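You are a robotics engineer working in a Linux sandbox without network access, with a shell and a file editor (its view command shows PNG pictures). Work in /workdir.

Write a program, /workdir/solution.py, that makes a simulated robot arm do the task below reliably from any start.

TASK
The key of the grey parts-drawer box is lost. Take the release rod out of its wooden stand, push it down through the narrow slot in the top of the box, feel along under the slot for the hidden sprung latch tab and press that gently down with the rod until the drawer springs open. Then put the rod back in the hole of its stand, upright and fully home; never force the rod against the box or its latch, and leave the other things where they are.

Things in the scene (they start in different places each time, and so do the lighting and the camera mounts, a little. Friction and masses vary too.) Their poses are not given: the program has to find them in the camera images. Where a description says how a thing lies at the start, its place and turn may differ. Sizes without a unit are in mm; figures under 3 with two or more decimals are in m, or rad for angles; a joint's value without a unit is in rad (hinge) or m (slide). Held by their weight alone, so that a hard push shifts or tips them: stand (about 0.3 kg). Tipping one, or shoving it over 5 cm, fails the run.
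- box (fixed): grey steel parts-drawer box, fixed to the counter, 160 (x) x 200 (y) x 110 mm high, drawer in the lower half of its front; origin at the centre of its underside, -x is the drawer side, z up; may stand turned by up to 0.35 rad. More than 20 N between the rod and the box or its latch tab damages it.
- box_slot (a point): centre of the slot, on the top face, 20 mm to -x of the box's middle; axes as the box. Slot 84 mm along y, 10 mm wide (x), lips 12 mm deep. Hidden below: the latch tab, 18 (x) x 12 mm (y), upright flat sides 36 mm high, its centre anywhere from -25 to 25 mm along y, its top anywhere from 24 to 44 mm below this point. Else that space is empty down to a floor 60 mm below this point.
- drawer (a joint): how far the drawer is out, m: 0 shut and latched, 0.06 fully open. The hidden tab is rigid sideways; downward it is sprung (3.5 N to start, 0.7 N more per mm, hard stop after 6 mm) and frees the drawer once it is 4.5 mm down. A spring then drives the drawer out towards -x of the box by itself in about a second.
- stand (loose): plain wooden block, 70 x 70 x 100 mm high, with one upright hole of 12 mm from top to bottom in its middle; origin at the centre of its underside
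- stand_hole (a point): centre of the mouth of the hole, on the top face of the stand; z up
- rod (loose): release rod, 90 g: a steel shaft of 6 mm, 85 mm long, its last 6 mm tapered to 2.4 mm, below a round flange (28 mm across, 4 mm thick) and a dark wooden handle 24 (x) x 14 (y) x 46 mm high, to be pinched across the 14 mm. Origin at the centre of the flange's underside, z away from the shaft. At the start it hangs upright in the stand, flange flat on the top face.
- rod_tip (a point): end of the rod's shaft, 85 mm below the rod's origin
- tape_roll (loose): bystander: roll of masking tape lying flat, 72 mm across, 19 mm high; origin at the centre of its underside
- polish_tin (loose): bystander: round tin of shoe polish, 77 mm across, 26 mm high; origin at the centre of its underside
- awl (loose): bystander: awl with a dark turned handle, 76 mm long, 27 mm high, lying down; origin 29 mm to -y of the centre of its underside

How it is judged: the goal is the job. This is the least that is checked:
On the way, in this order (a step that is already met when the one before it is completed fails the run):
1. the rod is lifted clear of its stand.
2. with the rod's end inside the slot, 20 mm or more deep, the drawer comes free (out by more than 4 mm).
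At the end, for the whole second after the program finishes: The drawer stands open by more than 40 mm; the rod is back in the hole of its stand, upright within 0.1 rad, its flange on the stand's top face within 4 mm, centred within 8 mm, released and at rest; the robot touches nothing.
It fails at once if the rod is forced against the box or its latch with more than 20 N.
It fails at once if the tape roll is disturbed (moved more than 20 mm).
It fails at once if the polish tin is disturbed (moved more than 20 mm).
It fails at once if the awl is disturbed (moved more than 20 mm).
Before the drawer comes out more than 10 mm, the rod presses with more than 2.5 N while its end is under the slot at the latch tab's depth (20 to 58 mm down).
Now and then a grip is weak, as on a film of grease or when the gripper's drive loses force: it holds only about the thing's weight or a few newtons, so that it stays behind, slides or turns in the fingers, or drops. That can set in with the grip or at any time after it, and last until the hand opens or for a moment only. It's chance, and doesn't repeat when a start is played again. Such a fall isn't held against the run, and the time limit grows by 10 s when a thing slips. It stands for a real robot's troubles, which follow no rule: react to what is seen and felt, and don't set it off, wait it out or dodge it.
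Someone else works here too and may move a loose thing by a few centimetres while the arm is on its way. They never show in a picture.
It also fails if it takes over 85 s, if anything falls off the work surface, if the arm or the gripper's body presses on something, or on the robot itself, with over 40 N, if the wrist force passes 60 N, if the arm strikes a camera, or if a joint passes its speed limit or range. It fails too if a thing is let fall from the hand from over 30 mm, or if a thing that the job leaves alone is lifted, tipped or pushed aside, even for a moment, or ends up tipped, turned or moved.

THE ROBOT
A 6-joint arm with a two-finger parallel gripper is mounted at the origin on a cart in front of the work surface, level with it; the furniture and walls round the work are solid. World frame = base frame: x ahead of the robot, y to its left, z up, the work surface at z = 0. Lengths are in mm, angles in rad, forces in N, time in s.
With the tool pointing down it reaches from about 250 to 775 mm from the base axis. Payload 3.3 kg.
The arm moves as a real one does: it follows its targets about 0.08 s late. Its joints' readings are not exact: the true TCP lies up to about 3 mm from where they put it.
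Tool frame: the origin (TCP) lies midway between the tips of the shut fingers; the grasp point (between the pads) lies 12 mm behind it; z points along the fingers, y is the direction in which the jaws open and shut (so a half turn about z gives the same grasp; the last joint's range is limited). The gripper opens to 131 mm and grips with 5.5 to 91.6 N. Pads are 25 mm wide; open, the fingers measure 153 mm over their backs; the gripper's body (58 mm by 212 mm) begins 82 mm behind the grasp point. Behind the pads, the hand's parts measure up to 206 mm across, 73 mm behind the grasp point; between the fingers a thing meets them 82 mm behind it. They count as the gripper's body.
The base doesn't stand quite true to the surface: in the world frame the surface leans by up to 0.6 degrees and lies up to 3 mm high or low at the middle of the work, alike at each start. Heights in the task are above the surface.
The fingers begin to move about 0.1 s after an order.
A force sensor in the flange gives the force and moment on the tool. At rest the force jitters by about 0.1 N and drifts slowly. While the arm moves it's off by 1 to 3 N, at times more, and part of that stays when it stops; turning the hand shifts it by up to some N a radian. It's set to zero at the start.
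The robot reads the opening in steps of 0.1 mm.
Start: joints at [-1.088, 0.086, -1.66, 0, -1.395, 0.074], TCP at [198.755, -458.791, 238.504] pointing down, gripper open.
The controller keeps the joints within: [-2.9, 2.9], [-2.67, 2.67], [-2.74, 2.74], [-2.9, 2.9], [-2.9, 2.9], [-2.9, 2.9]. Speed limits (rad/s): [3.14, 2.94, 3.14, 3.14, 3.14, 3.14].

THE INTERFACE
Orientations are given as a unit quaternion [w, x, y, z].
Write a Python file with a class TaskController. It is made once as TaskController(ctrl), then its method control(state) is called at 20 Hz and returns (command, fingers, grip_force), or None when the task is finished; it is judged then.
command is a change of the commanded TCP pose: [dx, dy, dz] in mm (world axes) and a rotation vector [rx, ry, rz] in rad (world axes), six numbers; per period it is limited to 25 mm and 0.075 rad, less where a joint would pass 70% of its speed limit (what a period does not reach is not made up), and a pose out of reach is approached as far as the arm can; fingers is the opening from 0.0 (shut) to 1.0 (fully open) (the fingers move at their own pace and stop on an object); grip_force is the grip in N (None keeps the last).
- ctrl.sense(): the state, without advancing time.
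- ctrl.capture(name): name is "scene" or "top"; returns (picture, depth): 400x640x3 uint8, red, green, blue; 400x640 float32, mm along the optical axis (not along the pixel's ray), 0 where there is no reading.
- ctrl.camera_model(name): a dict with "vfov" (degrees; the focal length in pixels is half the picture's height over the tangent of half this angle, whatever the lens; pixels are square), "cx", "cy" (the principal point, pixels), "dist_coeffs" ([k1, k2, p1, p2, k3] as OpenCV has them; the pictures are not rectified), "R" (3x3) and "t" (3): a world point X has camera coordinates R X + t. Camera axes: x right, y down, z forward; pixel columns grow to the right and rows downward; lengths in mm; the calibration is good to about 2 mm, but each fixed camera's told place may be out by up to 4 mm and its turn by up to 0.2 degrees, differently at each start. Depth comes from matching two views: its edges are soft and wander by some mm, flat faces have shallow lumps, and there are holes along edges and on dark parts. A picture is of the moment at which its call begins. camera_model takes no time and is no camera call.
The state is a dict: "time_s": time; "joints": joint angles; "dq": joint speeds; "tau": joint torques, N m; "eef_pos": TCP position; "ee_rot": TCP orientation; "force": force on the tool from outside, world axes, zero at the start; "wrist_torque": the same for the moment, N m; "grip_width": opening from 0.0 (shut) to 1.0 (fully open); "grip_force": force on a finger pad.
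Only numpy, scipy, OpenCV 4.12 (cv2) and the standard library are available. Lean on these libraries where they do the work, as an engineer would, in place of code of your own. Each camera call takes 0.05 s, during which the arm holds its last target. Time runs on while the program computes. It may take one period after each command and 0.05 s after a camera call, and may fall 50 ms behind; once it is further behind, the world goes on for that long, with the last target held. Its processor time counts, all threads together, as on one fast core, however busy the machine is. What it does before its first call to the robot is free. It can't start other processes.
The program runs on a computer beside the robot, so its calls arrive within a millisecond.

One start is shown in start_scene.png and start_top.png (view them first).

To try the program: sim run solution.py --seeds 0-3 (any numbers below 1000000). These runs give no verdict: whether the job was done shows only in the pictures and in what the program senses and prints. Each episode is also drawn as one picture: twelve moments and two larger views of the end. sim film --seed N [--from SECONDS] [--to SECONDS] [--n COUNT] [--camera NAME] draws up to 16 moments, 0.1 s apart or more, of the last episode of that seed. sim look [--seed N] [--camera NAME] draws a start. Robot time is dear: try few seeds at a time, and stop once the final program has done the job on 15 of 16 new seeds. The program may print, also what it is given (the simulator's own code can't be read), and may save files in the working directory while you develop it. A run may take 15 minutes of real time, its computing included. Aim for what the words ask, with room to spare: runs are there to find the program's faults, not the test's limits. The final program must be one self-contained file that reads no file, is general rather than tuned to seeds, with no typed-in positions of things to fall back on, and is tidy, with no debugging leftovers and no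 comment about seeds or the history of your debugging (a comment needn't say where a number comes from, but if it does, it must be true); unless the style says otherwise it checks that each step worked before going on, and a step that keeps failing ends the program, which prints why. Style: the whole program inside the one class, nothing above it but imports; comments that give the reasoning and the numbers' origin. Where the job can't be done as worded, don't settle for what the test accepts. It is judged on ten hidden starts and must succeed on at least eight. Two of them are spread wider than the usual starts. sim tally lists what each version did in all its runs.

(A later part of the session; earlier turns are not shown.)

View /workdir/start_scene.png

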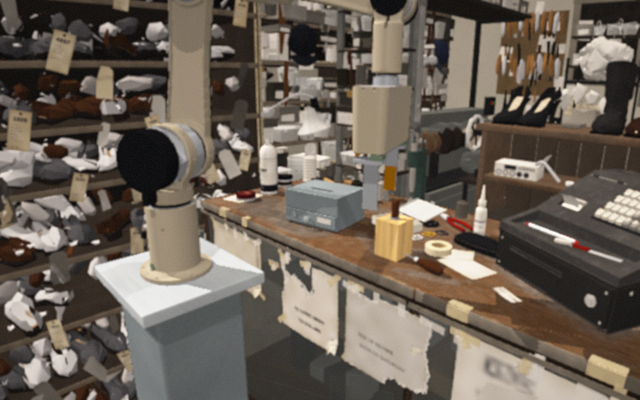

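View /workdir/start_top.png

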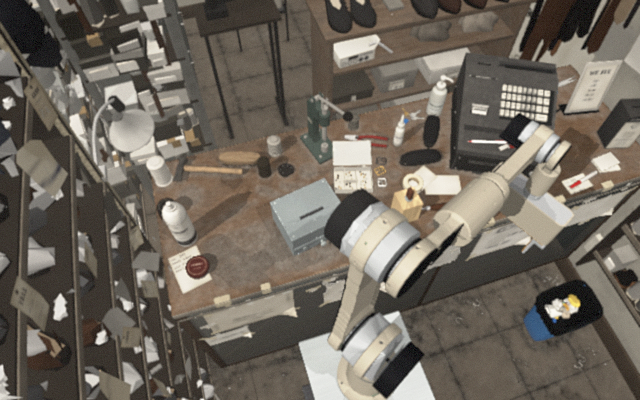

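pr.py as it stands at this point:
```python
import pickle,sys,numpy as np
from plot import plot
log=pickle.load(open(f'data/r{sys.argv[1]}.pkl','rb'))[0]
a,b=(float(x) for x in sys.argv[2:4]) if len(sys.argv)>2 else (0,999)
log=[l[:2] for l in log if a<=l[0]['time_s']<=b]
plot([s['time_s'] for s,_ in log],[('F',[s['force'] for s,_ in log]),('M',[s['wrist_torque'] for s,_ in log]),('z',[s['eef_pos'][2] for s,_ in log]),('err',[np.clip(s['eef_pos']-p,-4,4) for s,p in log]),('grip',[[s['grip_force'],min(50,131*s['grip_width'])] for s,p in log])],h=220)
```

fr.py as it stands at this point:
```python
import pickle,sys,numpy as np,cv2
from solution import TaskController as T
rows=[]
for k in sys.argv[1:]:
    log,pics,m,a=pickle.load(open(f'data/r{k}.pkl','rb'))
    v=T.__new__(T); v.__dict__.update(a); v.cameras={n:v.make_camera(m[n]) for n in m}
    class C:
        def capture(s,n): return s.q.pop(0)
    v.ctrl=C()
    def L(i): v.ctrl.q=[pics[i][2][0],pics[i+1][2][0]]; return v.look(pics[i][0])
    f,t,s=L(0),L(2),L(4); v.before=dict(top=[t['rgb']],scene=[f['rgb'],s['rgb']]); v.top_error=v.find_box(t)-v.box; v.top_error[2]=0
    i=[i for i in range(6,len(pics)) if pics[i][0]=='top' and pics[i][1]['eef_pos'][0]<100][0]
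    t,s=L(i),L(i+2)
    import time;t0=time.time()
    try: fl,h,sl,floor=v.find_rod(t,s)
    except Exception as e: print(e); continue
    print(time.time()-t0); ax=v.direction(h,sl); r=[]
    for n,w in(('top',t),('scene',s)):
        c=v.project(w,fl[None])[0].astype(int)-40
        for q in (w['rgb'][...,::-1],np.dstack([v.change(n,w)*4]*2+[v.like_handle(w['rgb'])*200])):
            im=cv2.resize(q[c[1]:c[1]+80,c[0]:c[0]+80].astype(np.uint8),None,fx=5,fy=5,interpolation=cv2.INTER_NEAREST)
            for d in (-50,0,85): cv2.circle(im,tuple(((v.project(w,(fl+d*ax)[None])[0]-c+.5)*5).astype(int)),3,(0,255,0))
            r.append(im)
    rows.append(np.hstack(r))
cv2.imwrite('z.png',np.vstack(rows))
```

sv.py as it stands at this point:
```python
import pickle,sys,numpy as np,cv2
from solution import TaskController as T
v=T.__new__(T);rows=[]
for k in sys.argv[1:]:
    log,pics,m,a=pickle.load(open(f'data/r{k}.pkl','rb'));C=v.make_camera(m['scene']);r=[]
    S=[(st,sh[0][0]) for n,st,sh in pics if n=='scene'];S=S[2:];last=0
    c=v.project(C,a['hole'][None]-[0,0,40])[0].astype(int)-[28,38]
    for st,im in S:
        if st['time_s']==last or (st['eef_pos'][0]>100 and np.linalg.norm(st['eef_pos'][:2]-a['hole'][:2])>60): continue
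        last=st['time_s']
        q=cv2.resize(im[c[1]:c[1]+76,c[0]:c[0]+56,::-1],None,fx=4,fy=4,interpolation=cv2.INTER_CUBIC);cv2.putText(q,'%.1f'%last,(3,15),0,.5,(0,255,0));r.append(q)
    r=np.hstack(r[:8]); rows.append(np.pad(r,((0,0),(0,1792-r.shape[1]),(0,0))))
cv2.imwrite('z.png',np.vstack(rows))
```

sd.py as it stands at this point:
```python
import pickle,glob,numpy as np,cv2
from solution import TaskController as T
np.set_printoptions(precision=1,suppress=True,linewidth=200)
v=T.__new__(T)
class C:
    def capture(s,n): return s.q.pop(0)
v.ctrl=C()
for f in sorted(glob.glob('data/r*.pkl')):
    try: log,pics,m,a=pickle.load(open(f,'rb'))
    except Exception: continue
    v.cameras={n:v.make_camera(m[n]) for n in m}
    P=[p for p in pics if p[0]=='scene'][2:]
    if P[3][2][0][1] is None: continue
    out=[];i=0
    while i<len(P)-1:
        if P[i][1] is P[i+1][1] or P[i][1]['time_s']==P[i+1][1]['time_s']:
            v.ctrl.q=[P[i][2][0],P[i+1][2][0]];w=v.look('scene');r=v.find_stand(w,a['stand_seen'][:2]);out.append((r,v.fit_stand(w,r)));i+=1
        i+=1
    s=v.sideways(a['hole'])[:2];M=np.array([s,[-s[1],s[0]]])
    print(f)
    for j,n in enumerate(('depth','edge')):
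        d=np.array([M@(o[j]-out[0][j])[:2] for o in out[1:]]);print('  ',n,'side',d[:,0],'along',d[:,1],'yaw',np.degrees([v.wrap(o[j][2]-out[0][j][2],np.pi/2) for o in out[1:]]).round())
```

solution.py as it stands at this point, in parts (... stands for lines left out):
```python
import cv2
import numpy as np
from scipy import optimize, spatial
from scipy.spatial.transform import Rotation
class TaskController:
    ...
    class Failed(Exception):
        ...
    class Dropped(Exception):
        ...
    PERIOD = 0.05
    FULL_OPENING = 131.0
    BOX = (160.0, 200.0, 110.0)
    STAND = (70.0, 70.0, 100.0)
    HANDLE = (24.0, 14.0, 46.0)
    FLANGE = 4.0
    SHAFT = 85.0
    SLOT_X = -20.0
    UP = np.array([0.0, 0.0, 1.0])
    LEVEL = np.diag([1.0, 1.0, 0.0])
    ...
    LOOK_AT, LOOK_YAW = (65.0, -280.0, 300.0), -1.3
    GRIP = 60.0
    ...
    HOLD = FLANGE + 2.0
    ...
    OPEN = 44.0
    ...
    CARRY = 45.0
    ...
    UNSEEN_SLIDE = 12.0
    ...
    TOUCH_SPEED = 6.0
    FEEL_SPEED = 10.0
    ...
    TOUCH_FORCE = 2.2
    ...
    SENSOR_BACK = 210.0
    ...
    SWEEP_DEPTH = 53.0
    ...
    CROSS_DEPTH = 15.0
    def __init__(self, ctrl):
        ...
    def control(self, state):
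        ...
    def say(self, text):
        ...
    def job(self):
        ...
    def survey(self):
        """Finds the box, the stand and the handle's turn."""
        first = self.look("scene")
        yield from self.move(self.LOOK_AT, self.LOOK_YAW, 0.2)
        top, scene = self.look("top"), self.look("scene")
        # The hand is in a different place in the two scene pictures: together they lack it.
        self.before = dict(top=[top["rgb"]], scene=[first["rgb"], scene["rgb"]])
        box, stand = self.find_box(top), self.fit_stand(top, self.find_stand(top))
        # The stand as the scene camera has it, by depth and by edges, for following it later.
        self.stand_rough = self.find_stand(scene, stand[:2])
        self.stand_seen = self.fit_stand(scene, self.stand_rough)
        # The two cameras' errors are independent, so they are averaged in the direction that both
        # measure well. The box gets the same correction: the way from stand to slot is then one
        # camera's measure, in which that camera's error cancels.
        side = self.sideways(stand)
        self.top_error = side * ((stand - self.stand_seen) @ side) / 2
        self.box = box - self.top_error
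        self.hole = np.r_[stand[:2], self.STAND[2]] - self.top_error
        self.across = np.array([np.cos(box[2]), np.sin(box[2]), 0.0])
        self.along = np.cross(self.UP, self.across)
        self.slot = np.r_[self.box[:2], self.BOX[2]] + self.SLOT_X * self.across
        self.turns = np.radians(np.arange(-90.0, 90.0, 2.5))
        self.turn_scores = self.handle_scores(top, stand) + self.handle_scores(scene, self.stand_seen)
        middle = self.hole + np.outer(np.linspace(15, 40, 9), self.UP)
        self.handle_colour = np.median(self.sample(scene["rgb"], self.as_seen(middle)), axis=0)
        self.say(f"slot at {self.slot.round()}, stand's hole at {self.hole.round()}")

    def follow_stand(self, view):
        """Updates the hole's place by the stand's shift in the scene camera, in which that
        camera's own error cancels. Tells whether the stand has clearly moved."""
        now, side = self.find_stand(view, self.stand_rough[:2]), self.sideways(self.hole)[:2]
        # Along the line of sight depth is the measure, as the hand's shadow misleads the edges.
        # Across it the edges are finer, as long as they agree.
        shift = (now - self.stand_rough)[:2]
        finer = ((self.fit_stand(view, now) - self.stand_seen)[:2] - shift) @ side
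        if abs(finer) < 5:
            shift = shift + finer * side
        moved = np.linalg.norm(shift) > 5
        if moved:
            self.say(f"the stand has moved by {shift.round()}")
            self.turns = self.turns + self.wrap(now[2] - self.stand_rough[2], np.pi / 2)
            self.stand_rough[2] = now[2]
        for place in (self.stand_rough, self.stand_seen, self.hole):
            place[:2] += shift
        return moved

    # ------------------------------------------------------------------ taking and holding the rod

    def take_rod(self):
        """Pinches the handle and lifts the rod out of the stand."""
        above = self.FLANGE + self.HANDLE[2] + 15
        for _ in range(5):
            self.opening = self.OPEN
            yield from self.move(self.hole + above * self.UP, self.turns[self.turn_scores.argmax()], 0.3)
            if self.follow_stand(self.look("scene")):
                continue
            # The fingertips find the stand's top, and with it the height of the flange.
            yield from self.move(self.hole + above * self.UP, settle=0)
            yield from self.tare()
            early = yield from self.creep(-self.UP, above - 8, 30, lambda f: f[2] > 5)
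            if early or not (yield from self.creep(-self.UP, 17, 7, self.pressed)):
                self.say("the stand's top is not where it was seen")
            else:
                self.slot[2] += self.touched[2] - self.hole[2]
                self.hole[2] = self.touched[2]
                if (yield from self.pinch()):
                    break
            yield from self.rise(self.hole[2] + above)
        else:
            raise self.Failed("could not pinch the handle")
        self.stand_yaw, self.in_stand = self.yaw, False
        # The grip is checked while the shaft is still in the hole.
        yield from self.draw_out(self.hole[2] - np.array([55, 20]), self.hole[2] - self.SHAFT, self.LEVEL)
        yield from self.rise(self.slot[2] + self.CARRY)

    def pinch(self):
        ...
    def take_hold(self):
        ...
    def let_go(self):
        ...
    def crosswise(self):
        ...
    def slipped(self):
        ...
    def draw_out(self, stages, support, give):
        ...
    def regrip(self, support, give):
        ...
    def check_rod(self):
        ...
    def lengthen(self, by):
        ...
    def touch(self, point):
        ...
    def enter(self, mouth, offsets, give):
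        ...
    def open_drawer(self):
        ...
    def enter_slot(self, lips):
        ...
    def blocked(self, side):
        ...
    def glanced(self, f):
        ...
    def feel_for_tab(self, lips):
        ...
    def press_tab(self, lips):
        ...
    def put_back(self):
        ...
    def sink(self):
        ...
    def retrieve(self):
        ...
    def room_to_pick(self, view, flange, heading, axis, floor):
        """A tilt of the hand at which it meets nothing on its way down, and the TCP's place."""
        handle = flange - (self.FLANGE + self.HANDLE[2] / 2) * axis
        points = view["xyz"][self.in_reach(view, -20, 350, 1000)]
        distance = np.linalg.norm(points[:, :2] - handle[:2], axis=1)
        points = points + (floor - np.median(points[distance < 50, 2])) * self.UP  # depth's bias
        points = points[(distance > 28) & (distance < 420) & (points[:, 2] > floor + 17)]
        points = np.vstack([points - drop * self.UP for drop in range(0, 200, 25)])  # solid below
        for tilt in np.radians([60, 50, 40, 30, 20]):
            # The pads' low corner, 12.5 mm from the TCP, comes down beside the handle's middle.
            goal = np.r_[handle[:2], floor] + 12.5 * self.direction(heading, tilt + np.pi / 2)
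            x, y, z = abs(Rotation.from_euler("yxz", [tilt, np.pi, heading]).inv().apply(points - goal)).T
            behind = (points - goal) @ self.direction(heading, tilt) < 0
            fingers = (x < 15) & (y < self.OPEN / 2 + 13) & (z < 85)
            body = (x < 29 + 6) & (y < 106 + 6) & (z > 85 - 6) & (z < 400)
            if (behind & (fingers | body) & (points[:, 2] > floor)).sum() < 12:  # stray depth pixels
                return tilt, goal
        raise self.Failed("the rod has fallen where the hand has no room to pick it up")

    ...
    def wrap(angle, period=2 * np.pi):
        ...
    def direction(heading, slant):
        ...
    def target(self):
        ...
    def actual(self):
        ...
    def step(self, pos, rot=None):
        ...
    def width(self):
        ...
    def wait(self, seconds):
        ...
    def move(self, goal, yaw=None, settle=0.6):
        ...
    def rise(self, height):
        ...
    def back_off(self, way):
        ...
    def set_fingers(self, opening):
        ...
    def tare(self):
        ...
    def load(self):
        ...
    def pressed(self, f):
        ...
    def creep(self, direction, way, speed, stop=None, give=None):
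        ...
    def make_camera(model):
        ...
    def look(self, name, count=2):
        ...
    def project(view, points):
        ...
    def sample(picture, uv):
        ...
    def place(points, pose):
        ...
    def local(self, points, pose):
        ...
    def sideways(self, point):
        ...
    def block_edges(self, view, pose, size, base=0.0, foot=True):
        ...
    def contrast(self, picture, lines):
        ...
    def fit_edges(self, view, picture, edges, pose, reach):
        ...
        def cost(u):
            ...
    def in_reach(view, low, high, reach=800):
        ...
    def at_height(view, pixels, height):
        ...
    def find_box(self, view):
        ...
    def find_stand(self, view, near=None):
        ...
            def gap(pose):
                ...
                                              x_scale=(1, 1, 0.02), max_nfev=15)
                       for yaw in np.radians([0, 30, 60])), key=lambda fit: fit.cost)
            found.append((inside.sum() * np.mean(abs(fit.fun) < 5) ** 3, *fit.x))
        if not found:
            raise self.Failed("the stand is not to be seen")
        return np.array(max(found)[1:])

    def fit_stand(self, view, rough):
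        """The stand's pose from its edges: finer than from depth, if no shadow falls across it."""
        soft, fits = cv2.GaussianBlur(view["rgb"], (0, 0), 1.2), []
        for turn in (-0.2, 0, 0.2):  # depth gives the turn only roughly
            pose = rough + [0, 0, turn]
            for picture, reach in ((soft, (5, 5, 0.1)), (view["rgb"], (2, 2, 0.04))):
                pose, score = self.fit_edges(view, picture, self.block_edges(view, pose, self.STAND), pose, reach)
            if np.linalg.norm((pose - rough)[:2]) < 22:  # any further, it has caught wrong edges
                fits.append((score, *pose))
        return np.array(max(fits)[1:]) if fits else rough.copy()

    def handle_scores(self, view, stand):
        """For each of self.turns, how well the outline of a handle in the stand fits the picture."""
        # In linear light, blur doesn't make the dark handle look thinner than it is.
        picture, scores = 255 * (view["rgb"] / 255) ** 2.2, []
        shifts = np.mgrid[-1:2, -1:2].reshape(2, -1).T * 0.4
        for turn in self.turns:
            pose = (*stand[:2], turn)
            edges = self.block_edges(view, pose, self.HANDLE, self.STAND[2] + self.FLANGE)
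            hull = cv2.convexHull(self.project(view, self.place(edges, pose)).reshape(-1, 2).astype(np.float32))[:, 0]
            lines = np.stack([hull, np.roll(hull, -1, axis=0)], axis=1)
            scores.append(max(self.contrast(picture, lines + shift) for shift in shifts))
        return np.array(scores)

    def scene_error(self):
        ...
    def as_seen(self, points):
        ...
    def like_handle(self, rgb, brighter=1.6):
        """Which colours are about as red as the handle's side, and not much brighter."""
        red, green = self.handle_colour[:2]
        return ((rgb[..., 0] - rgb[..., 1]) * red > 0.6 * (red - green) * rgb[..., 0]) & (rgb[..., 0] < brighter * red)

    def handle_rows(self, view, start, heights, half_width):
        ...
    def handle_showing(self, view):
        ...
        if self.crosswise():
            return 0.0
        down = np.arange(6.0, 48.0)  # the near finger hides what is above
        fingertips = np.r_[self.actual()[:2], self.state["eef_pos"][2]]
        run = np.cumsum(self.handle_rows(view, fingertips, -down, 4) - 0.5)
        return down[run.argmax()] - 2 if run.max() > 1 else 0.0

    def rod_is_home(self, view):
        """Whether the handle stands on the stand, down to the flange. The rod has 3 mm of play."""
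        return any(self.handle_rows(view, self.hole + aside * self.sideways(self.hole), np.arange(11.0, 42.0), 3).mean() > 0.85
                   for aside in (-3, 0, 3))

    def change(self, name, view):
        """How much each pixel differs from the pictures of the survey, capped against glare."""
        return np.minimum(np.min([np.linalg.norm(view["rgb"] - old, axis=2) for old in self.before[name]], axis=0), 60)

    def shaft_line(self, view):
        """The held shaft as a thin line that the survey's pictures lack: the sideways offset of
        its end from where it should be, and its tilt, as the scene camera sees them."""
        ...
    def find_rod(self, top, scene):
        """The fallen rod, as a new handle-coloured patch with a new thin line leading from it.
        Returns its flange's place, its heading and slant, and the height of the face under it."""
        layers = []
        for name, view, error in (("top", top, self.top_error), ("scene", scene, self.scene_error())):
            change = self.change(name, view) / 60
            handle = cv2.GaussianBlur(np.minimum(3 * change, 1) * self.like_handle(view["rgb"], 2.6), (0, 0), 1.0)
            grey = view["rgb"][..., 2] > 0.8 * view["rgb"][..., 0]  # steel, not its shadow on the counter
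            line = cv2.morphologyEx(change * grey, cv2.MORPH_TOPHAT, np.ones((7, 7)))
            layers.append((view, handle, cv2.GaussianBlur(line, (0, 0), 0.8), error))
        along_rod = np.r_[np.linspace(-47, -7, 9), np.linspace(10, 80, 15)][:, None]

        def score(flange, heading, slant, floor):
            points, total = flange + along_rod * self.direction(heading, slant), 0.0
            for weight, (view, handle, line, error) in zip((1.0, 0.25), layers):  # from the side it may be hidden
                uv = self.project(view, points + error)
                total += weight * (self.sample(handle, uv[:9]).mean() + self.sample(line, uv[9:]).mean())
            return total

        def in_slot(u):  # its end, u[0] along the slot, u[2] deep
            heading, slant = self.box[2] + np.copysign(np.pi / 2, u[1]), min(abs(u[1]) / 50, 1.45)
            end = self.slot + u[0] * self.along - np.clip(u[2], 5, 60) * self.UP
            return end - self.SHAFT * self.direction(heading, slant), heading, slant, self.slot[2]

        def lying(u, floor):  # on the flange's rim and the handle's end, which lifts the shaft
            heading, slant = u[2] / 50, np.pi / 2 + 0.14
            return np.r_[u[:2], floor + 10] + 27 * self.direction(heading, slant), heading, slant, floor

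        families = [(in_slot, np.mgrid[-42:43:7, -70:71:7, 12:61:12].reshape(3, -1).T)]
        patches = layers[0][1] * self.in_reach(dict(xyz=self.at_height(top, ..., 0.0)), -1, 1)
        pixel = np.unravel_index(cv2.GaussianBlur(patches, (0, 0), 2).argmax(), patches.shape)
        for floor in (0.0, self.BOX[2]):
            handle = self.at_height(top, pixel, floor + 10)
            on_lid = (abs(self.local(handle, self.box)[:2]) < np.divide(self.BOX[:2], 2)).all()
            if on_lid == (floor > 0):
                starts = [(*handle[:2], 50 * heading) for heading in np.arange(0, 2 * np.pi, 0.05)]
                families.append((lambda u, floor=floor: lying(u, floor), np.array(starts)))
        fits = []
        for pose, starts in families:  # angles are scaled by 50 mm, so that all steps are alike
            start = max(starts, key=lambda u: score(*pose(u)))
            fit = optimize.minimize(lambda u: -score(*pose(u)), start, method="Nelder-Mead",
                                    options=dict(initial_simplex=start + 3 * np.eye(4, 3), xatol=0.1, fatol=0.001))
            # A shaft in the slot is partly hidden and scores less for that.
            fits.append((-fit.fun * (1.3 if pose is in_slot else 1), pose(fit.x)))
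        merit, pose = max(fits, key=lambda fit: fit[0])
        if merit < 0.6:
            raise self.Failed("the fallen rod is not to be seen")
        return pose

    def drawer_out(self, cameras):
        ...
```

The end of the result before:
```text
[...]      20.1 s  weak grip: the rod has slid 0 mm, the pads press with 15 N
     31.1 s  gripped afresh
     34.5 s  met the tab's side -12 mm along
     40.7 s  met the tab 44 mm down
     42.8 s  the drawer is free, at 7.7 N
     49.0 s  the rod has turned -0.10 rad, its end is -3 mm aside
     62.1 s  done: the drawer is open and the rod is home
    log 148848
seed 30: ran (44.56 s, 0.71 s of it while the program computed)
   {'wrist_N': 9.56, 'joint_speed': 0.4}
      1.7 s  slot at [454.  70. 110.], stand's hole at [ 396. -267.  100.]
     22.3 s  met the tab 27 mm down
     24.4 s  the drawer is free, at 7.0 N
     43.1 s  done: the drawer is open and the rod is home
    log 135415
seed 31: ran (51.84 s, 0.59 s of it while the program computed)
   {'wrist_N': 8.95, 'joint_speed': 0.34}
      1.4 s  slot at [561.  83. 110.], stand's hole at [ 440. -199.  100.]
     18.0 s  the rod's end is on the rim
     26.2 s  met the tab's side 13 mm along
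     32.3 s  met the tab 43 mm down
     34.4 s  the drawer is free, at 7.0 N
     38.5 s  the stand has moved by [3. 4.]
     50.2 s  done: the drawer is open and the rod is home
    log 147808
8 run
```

```bash
cd /workdir; sed -i 's/r\[:8\]/(r[:2]+r[4:7]+r[-3:] if len(r)>8 else r)/' sv.py; sed -i 's/        last=st\[.time_s.\]/        if st["time_s"]>56: continue\n&/' sv.py; python3 sv.py 153408 149122 147808; python3 pr.py 153408 30 56; python3 - <<'E'
import pickle
for k in (153408,149122,147808): print(pickle.load(open(f'data/r{k}.pkl','rb'))[3]['handle_colour'])
E
```

View /workdir/z.png

```text
[62.725098 31.725098 19.563965]
[86.21289  53.347656 36.472656]
[86.27344  57.779297 40.984375]
```

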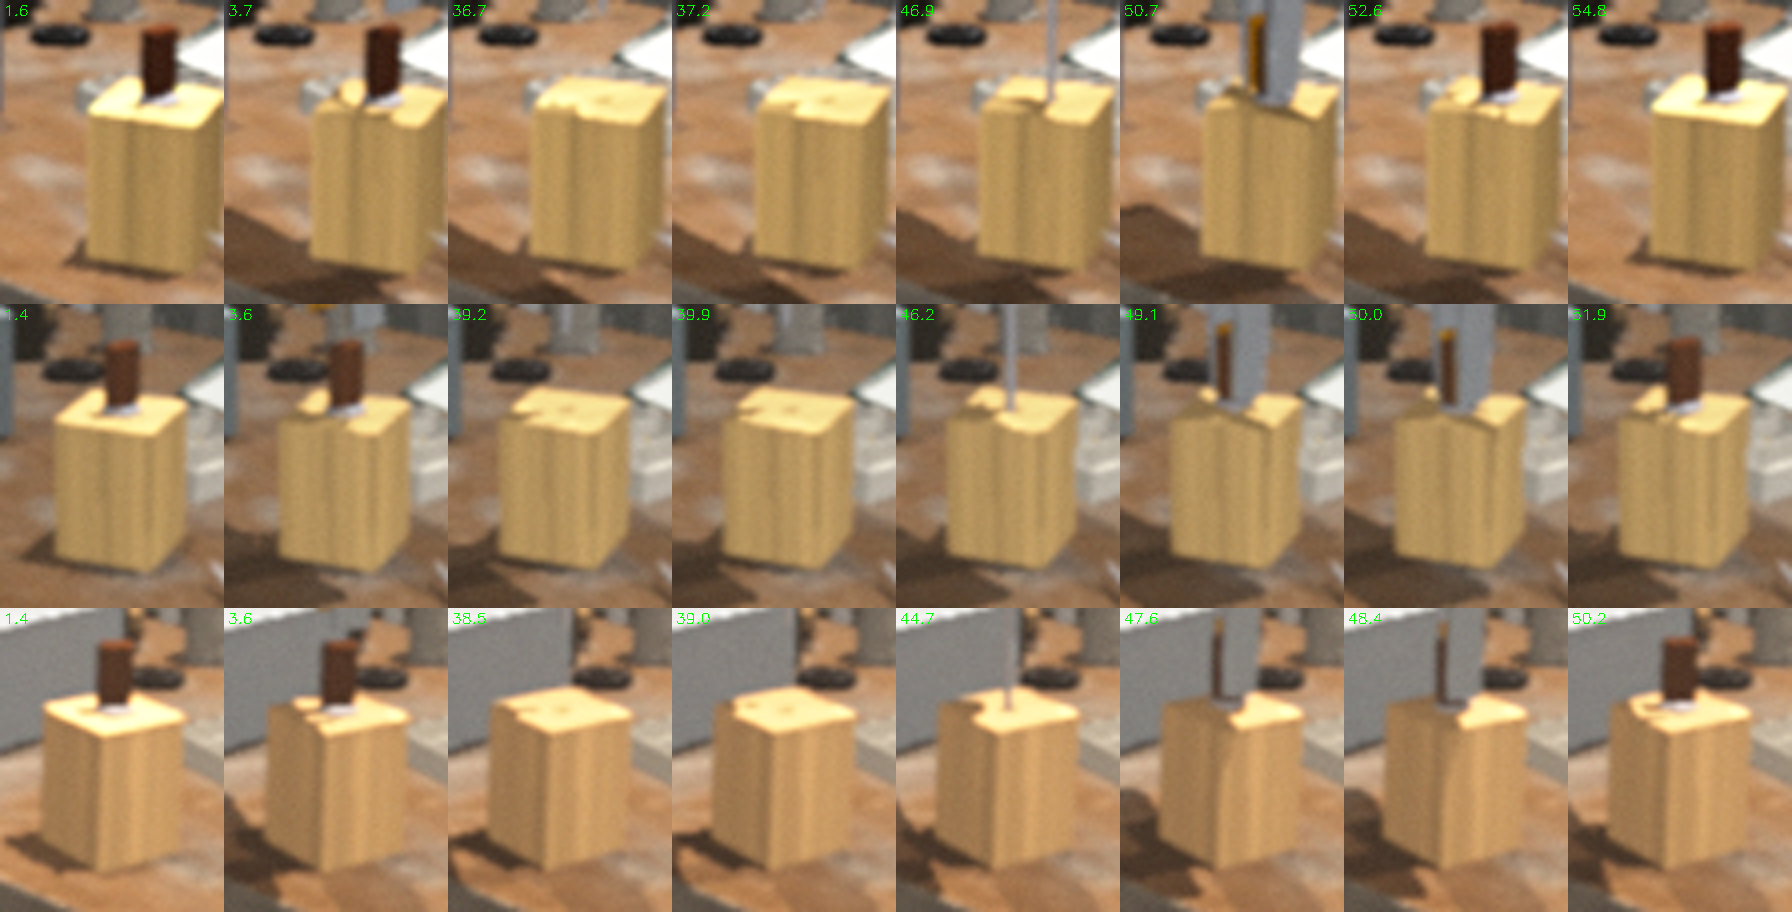

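```bash
cd /workdir; cat > hh.py <<'E'
import pickle,glob,sys,numpy as np,cv2
from solution import TaskController as T
np.set_printoptions(precision=1,suppress=True,linewidth=200)
v=T.__new__(T)
class C:
    def capture(s,n): return s.q.pop(0)
v.ctrl=C();tiles=[]
for k in sys.argv[1:]:
    log,pics,m,a=pickle.load(open(f'data/r{k}.pkl','rb'));v.cameras={n:v.make_camera(m[n]) for n in m}
    def L(i): v.ctrl.q=[pics[i][2][0],pics[i+1][2][0]]; return v.look(pics[i][0])
    t,s=L(2),L(4);rt=v.find_stand(t);ft=v.fit_stand(t,rt);r=v.find_stand(s,ft[:2]);f=v.fit_stand(s,r)
    print(k,rt,ft,r,f,a['stand_seen'],a['hole'])
    I=[i for i in range(8,len(pics)-1) if pics[i][0]=='scene' and pics[i][1]['eef_pos'][0]<100]
    for w in [s]+[L(i) for i in I[:1]]:
        r=v.find_stand(w,ft[:2]);f=v.fit_stand(w,r);print('  ',r,f)
        c=v.project(w,np.array([[*f[:2],100.]]))[0].astype(int)-[20,28]
        for q in (w['rgb'][...,::-1],np.dstack([v.__setattr__('handle_colour',a['handle_colour']) or v.like_handle(w['rgb'])*255]*3)):
            im=cv2.resize(q[c[1]:c[1]+76,c[0]:c[0]+40].astype(np.uint8),None,fx=8,fy=8,interpolation=cv2.INTER_NEAREST)
            for e in v.place(v.block_edges(w,f,v.STAND),f): cv2.polylines(im,[((v.project(w,e)-c+.5)*8).astype(np.int32)],False,(255,255,0),1)
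            for z in (111,142): cv2.circle(im,tuple(((v.project(w,np.array([[*f[:2],z]]))[0]-c+.5)*8).astype(int)),3,(0,255,0))
            tiles.append(im)
cv2.imwrite('z.png',np.hstack(tiles))
E
python3 hh.py 153408 149122
```

View /workdir/z.png

```text
153408 [ 444.3 -307.7    0.4] [ 440.1 -300.8    0.4] [ 448.3 -300.     0.3] [ 462.7 -293.6    0.3] [ 442.4 -279.5    0.3] [ 422.1 -289.7   97.8]
   [ 448.3 -300.     0.3] [ 462.7 -293.6    0.3]
   [ 449.3 -293.     0.3] [ 454.8 -304.1    0.5]
149122 [ 488.3 -237.     0.3] [ 481.6 -234.6    0.3] [ 483.2 -233.7    0.2] [ 471.8 -246.2    0.3] [ 474.1 -239.8    0.3] [ 484.9 -229.5   97.9]
   [ 483.2 -233.7    0.2] [ 471.8 -246.2    0.3]
```

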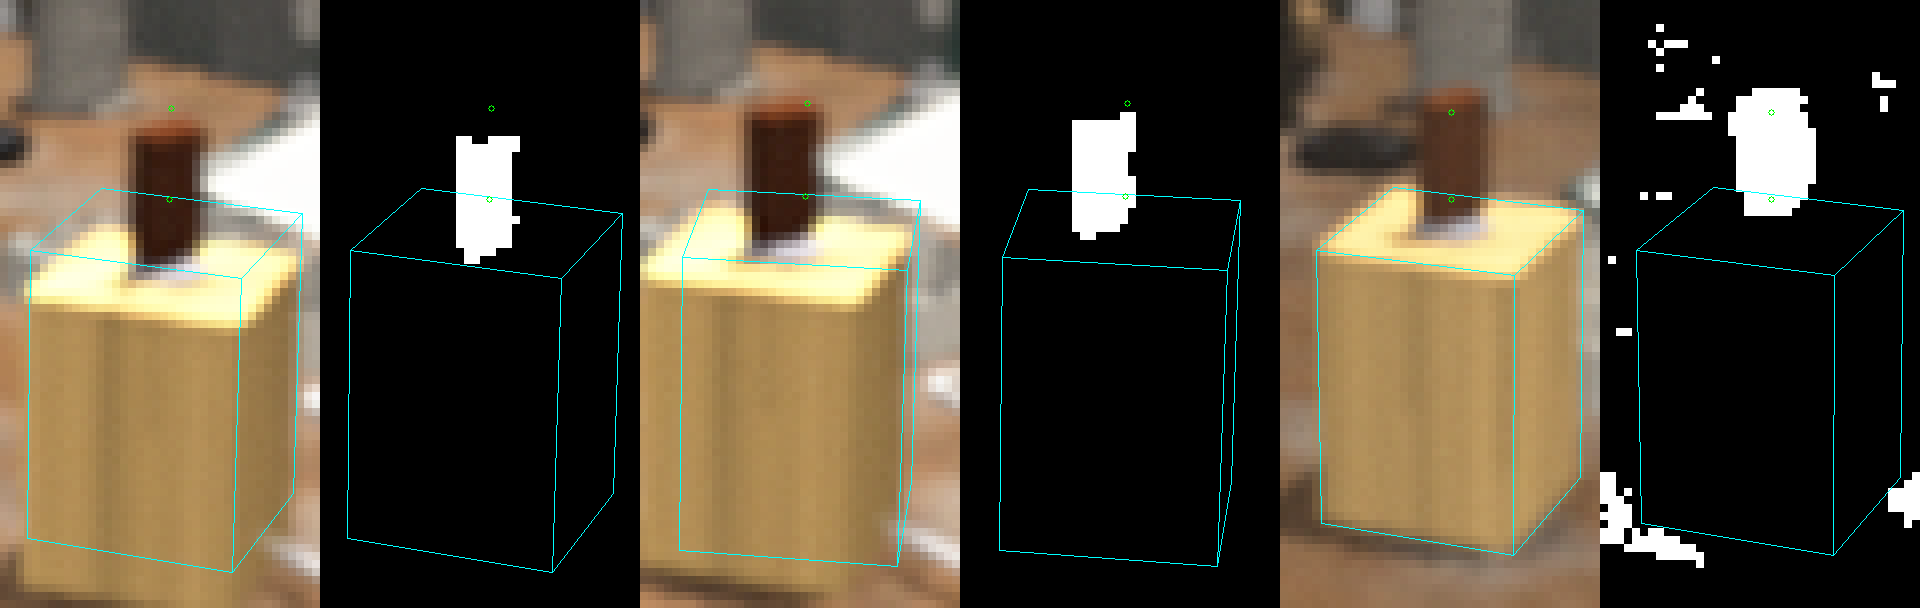

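```bash
cd /workdir; python3 - <<'E'
s=open('solution.py').read()
def R(a,b):
    global s
    assert s.count(a)==1,(a,s.count(a))
    s=s.replace(a,b)
def cut(a,b,new):
    global s
    i=s.index(a); j=s.index(b,i) if b else len(s)
    s=s[:i]+new+s[j:]
cut("    def fit_stand(","    def handle_scores",'''    def fit_stand(self, view, rough):
        """The stand's pose from its edges. Seen at a slant, a camera's error in height puts
        that up to some centimetres along the line of sight from where depth has it."""
        soft, fits = cv2.GaussianBlur(view["rgb"], (0, 0), 1.2), []
        sight = np.r_[rough[:2] - view["eye"][:2], 0]
        sight /= view["eye"][2] - self.STAND[2]  # shift for each millimetre of error in height
        for turn in (-0.2, 0, 0.2):  # depth gives the turn only roughly
            edges = self.block_edges(view, rough + [0, 0, turn], self.STAND)
            pose = max((rough + error * sight + [0, 0, turn] for error in np.arange(-15, 15.1, 1.5)),
                       key=lambda pose: self.contrast(soft, self.project(view, self.place(edges, pose))))
            for picture, reach in ((soft, (5, 5, 0.1)), (view["rgb"], (2, 2, 0.04))):
                pose, score = self.fit_edges(view, picture, self.block_edges(view, pose, self.STAND), pose, reach)
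            fits.append((score, *pose))
        return np.array(max(fits)[1:])

''')
cut("    def follow_stand(","    # ------------------------------------------------------------------ taking",'''    def stand_shift(self, view):
        """How the stand has shifted and turned since the scene camera last saw it. In such a
        difference the camera's own error cancels."""
        shift = self.find_stand(view, self.stand_rough[:2]) - self.stand_rough
        shift[2] = self.wrap(shift[2], np.pi / 2)
        # Along the line of sight depth is the measure, as the hand's shadow misleads the edges.
        # Across it the edges are finer.
        guess, side = self.stand_seen + shift, self.sideways(self.hole)
        edges = self.block_edges(view, guess, self.STAND)
        pose, _ = self.fit_edges(view, view["rgb"], edges, guess, (2, 2, 0.04))
        shift += side * np.clip((pose - guess) @ side, -5, 5)
        self.stand_rough, self.stand_seen = self.stand_rough + shift, self.stand_seen + shift
        return shift[:2], shift[2]

    def follow_stand(self, view):
        """Keeps the hole's place up to date, and tells whether the stand has clearly moved."""
        shift, turn = self.stand_shift(view)
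        self.hole[:2] += shift
        self.turns = self.turns + turn
        moved = np.linalg.norm(shift) > 5
        if moved:
            self.say(f"the stand has moved by {shift.round()}")
        return moved

    def learn_from_pinch(self):
        """A pinch that is off centre by more than the rod's 3 mm of play nudges the stand. That
        nudge measures the cameras' error along the jaws, which holds for the box as well."""
        shift, _ = self.stand_shift(self.look("scene"))
        jaws = self.rot.apply([0, 1, 0])[:2]
        nudge = shift @ jaws
        self.hole[:2] += shift
        if 2 < abs(nudge) < 12:  # less is noise, more is not the fingers' doing
            self.say(f"the pinch has nudged the stand by {abs(nudge):.0f} mm")
            error = np.r_[(nudge + 2 * np.sign(nudge)) * jaws, 0]
            self.hole, self.slot, self.box = self.hole - error, self.slot - error, self.box - error
            self.top_error = self.top_error + error

''')
R("""self.hole[2] - self.SHAFT, self.LEVEL)
        yield from self.rise(self.slot[2] + self.CARRY)
""","""self.hole[2] - self.SHAFT, self.LEVEL)
        yield from self.rise(self.slot[2] + self.CARRY)
        self.learn_from_pinch()
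""")
cut("    def rod_is_home","    def change(",'''    def rod_is_home(self, view):
        """Whether the handle stands on the stand. The rod has 3 mm of play."""
        heights, side = np.arange(12.0, 40.0), self.sideways(self.hole)
        return any(self.handle_rows(view, self.hole + aside * side, heights, 2).mean() > 0.75
                   for aside in (-4, -2, 0, 2, 4))

''')
R("""        if merit < 0.6:
""","""        # A rod in full view of the top camera scores 1.5 to 2. Depth must agree on the height, or
        # it is something else on the same line of sight.
        u, v = self.project(top, pose[0][None] + self.top_error)[0].round().astype(int)
        heights = top["xyz"][v - 3:v + 4, u - 3:u + 4, 2]
        if merit < 1.0 or np.mean(abs(heights - pose[0][2]) < 30) < 0.4:
""")
R("""        points = np.vstack([points - drop""","""        # Depth wears edges away, so the stand, which a brush would shift, is added in full.
        top_face = np.c_[np.mgrid[-40:41:5, -40:41:5].reshape(2, -1).T, np.full(17 * 17, self.STAND[2])]
        points = np.vstack([points, self.place(top_face, (*self.hole[:2], self.stand_seen[2]))])
        points = np.vstack([points - drop""")
R("(x < 15) & (y < self.OPEN / 2 + 13)","(x < 12.5 + 6) & (y < self.OPEN / 2 + 11 + 6)")
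R("(x < 29 + 6) & (y < 106 + 6) & (z > 85 - 6)","(x < 29 + 9) & (y < 106 + 9) & (z > 85 - 9)")
open('solution.py','w').write(s)
E
python3 hh.py 153408 149122 147808; cp z.png z1.png; python3 - <<'E'
import pickle,glob,numpy as np,time
from solution import TaskController as T
np.set_printoptions(precision=1,suppress=True,linewidth=200)
v=T.__new__(T)
class C:
    def capture(s,n): return s.q.pop(0)
v.ctrl=C()
for f in sorted(glob.glob('data/r*.pkl')):
    log,pics,m,a=pickle.load(open(f,'rb'));v.cameras={n:v.make_camera(m[n]) for n in m}
    def L(i): v.ctrl.q=[pics[i][2][0],pics[i+1][2][0]]; return v.look(pics[i][0])
    t,s=L(2),L(4);t0=time.time();rt=v.find_stand(t);ft=v.fit_stand(t,rt);r=v.find_stand(s,ft[:2]);fs=v.fit_stand(s,r)
    sd=v.sideways(ft)[:2];M=np.array([sd,[-sd[1],sd[0]]])
    print(f,'top edge-depth',(ft-rt)[:2],'scene edge-depth',M@(fs-r)[:2],'scene-top',M@(fs-ft)[:2],'depth scene-top',M@(r-ft)[:2],'yaw',round(np.degrees(v.wrap(fs[2]-ft[2],np.pi/2))),'final hole-top',(a['hole']-ft)[:2],round(time.time()-t0,2))
E
python3 fr.py 154318 150079 160111 151836 159408 159263 153408
```

View /workdir/z1.png

```text
153408 [ 444.3 -307.7    0.4] [ 440.  -300.8    0.3] [ 448.3 -300.     0.3] [ 421.2 -321.4    0.4] [ 442.4 -279.5    0.3] [ 422.1 -289.7   97.8]
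   [ 448.3 -300.     0.3] [ 421.2 -321.4    0.4]
   [ 449.3 -293.     0.3] [ 423.4 -315.7    0.4]
149122 [ 488.3 -237.     0.3] [ 481.6 -234.6    0.3] [ 483.2 -233.7    0.2] [ 471.6 -246.3    0.3] [ 474.1 -239.8    0.3] [ 484.9 -229.5   97.9]
   [ 483.2 -233.7    0.2] [ 471.6 -246.3    0.3]
147808 [ 443.2 -203.6    1.4] [ 441.6 -200.9    1.4] [ 434.1 -203.2    1.3] [ 435.9 -200.4    1.4] [ 439.8 -196.7    1.4] [ 444.4 -195.4   97.9]
   [ 434.1 -203.2    1.3] [ 435.9 -200.4    1.4]
data/r121139.pkl top edge-depth [-2.5  2.3] scene edge-depth [-3.5 -2.6] scene-top [-4.   2.2] depth scene-top [-0.5  4.8] yaw 3 final hole-top [-1.2  0.8] 0.37
data/r125863.pkl top edge-depth [-0.9  1.8] scene edge-depth [  1.8 -12.2] scene-top [ -3.9 -11. ] depth scene-top [-5.7  1.2] yaw 1 final hole-top [-1.5  1.7] 0.36
data/r126918.pkl top edge-depth [-7.5  0. ] scene edge-depth [ 0.5 -4.6] scene-top [ 4.6 -7.6] depth scene-top [ 4.1 -3.1] yaw 1 final hole-top [ 1.  -1.4] 0.33
data/r127500.pkl top edge-depth [-4.3  0.8] scene edge-depth [0.1 2.5] scene-top [-3.3  1.6] depth scene-top [-3.4 -0.9] yaw -1 final hole-top [-1.4  1.4] 0.42
data/r132894.pkl top edge-depth [-2.6  0.3] scene edge-depth [-0.5  7.8] scene-top [-1.9  6.6] depth scene-top [-1.4 -1.1] yaw 1 final hole-top [-0.4  0.8] 0.33
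data/r133071.pkl top edge-depth [-5.5  5.9] scene edge-depth [ -0.6 -14.8] scene-top [ -0.2 -15.5] depth scene-top [ 0.4 -0.7] yaw -6 final hole-top [-0.2  0.2] 0.35
data/r135415.pkl top edge-depth [-2.8  5.7] scene edge-depth [ -1.2 -10. ] scene-top [3.7 1.9] depth scene-top [ 5.  11.9] yaw -1 final hole-top [ 0.7 -1.6] 0.29
data/r138674.pkl top edge-depth [-6.3  9.9] scene edge-depth [ -1.4 -21.1] scene-top [  5.1 -13.4] depth scene-top [6.5 7.7] yaw 1 final hole-top [ 1.7 -1.8] 0.37
data/r140039.pkl top edge-depth [-6.2  3.2] scene edge-depth [-2.7  9.2] scene-top [-5.8  3.8] depth scene-top [-3.1 -5.4] yaw -3 final hole-top [-1.6  2. ] 0.31
data/r142128.pkl top edge-depth [-5.3  2.5] scene edge-depth [ -0.2 -10.4] scene-top [ 2.5 -7.8] depth scene-top [2.7 2.6] yaw -1 final hole-top [ 0.5 -0.6] 0.36
data/r142674.pkl top edge-depth [-1.7 -2.7] scene edge-depth [ -1.6 -12.3] scene-top [ -1.4 -12.4] depth scene-top [ 0.2 -0.1] yaw -1 final hole-top [-0.9  0.8] 0.39
data/r147808.pkl top edge-depth [-1.6  2.7] scene edge-depth [-1.   3.2] scene-top [-4.1 -3.9] depth scene-top [-3.1 -7.1] yaw 0 final hole-top [2.8 5.5] 0.29
data/r148848.pkl top edge-depth [-5.1  4.1] scene edge-depth [0.4 2.1] scene-top [11.4  0.9] depth scene-top [11.  -1.2] yaw 2 final hole-top [ 4.4 -3.6] 0.32
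data/r149122.pkl top edge-depth [-6.7  2.4] scene edge-depth [  2.8 -16.9] scene-top [  3.2 -15.1] depth scene-top [0.3 1.8] yaw 1 final hole-top [3.4 5.1] 0.37
data/r150079.pkl top edge-depth [-1.4 15.4] scene edge-depth [-1.4 -9.4] scene-top [-3.3 -6.4] depth scene-top [-1.8  3.1] yaw 1 final hole-top [-1.1  1.1] 0.38
data/r151836.pkl top edge-depth [-3.6  3.4] scene edge-depth [ 3.6 -9.1] scene-top [ 4.6 -6.1] depth scene-top [1. 3.] yaw 2 final hole-top [ 1.1 -1.6] 0.32
data/r153408.pkl top edge-depth [-4.3  7. ] scene edge-depth [  1.2 -34.5] scene-top [  5.5 -27.4] depth scene-top [4.3 7.1] yaw 0 final hole-top [-17.9  11. ] 0.36
data/r154318.pkl top edge-depth [-3.6  3.6] scene edge-depth [-1.2  4.1] scene-top [2.9 6.9] depth scene-top [4.1 2.8] yaw -1 final hole-top [ 0.7 -0.9] 0.56
data/r156512.pkl top edge-depth [-1.8  4.9] scene edge-depth [ 2.4 -4. ] scene-top [ 9.  -3.6] depth scene-top [6.6 0.3] yaw 1 final hole-top [ 2.9 -3.3] 0.38
data/r156604.pkl top edge-depth [-2.   4.1] scene edge-depth [4.1 1.6] scene-top [0.3 3.3] depth scene-top [-3.8  1.7] yaw -2 final hole-top [-0.9  0.6] 0.41
data/r157951.pkl top edge-depth [ 0.6 -0.7] scene edge-depth [ 0.7 -0.7] scene-top [-5.6 -4. ] depth scene-top [-6.3 -3.3] yaw 2 final hole-top [-2.1  2.1] 0.33
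data/r159263.pkl top edge-depth [-3.6  3.2] scene edge-depth [2.9 9.7] scene-top [0.2 2.2] depth scene-top [-2.7 -7.5] yaw 0 final hole-top [-0.  -0.2] 0.38
data/r159408.pkl top edge-depth [-4.1  0.1] scene edge-depth [ -0.9 -12.1] scene-top [ -0.7 -16.8] depth scene-top [ 0.3 -4.7] yaw -7 final hole-top [-0.3  0.5] 0.37
data/r160111.pkl top edge-depth [-0.6  0. ] scene edge-depth [-1.5 -3.2] scene-top [1. 3.] depth scene-top [2.6 6.3] yaw -2 final hole-top [ 0.6 -0.7] 0.34
data/r160733.pkl top edge-depth [-3.7  3. ] scene edge-depth [-1.3  2.5] scene-top [2.5 2.5] depth scene-top [ 3.7 -0. ] yaw -1 final hole-top [ 0.9 -1. ] 0.28
0.7182357311248779
0.6981127262115479
0.6328263282775879
0.7136058807373047
0.6058361530303955
0.7478537559509277
the fallen rod is not to be seen
```

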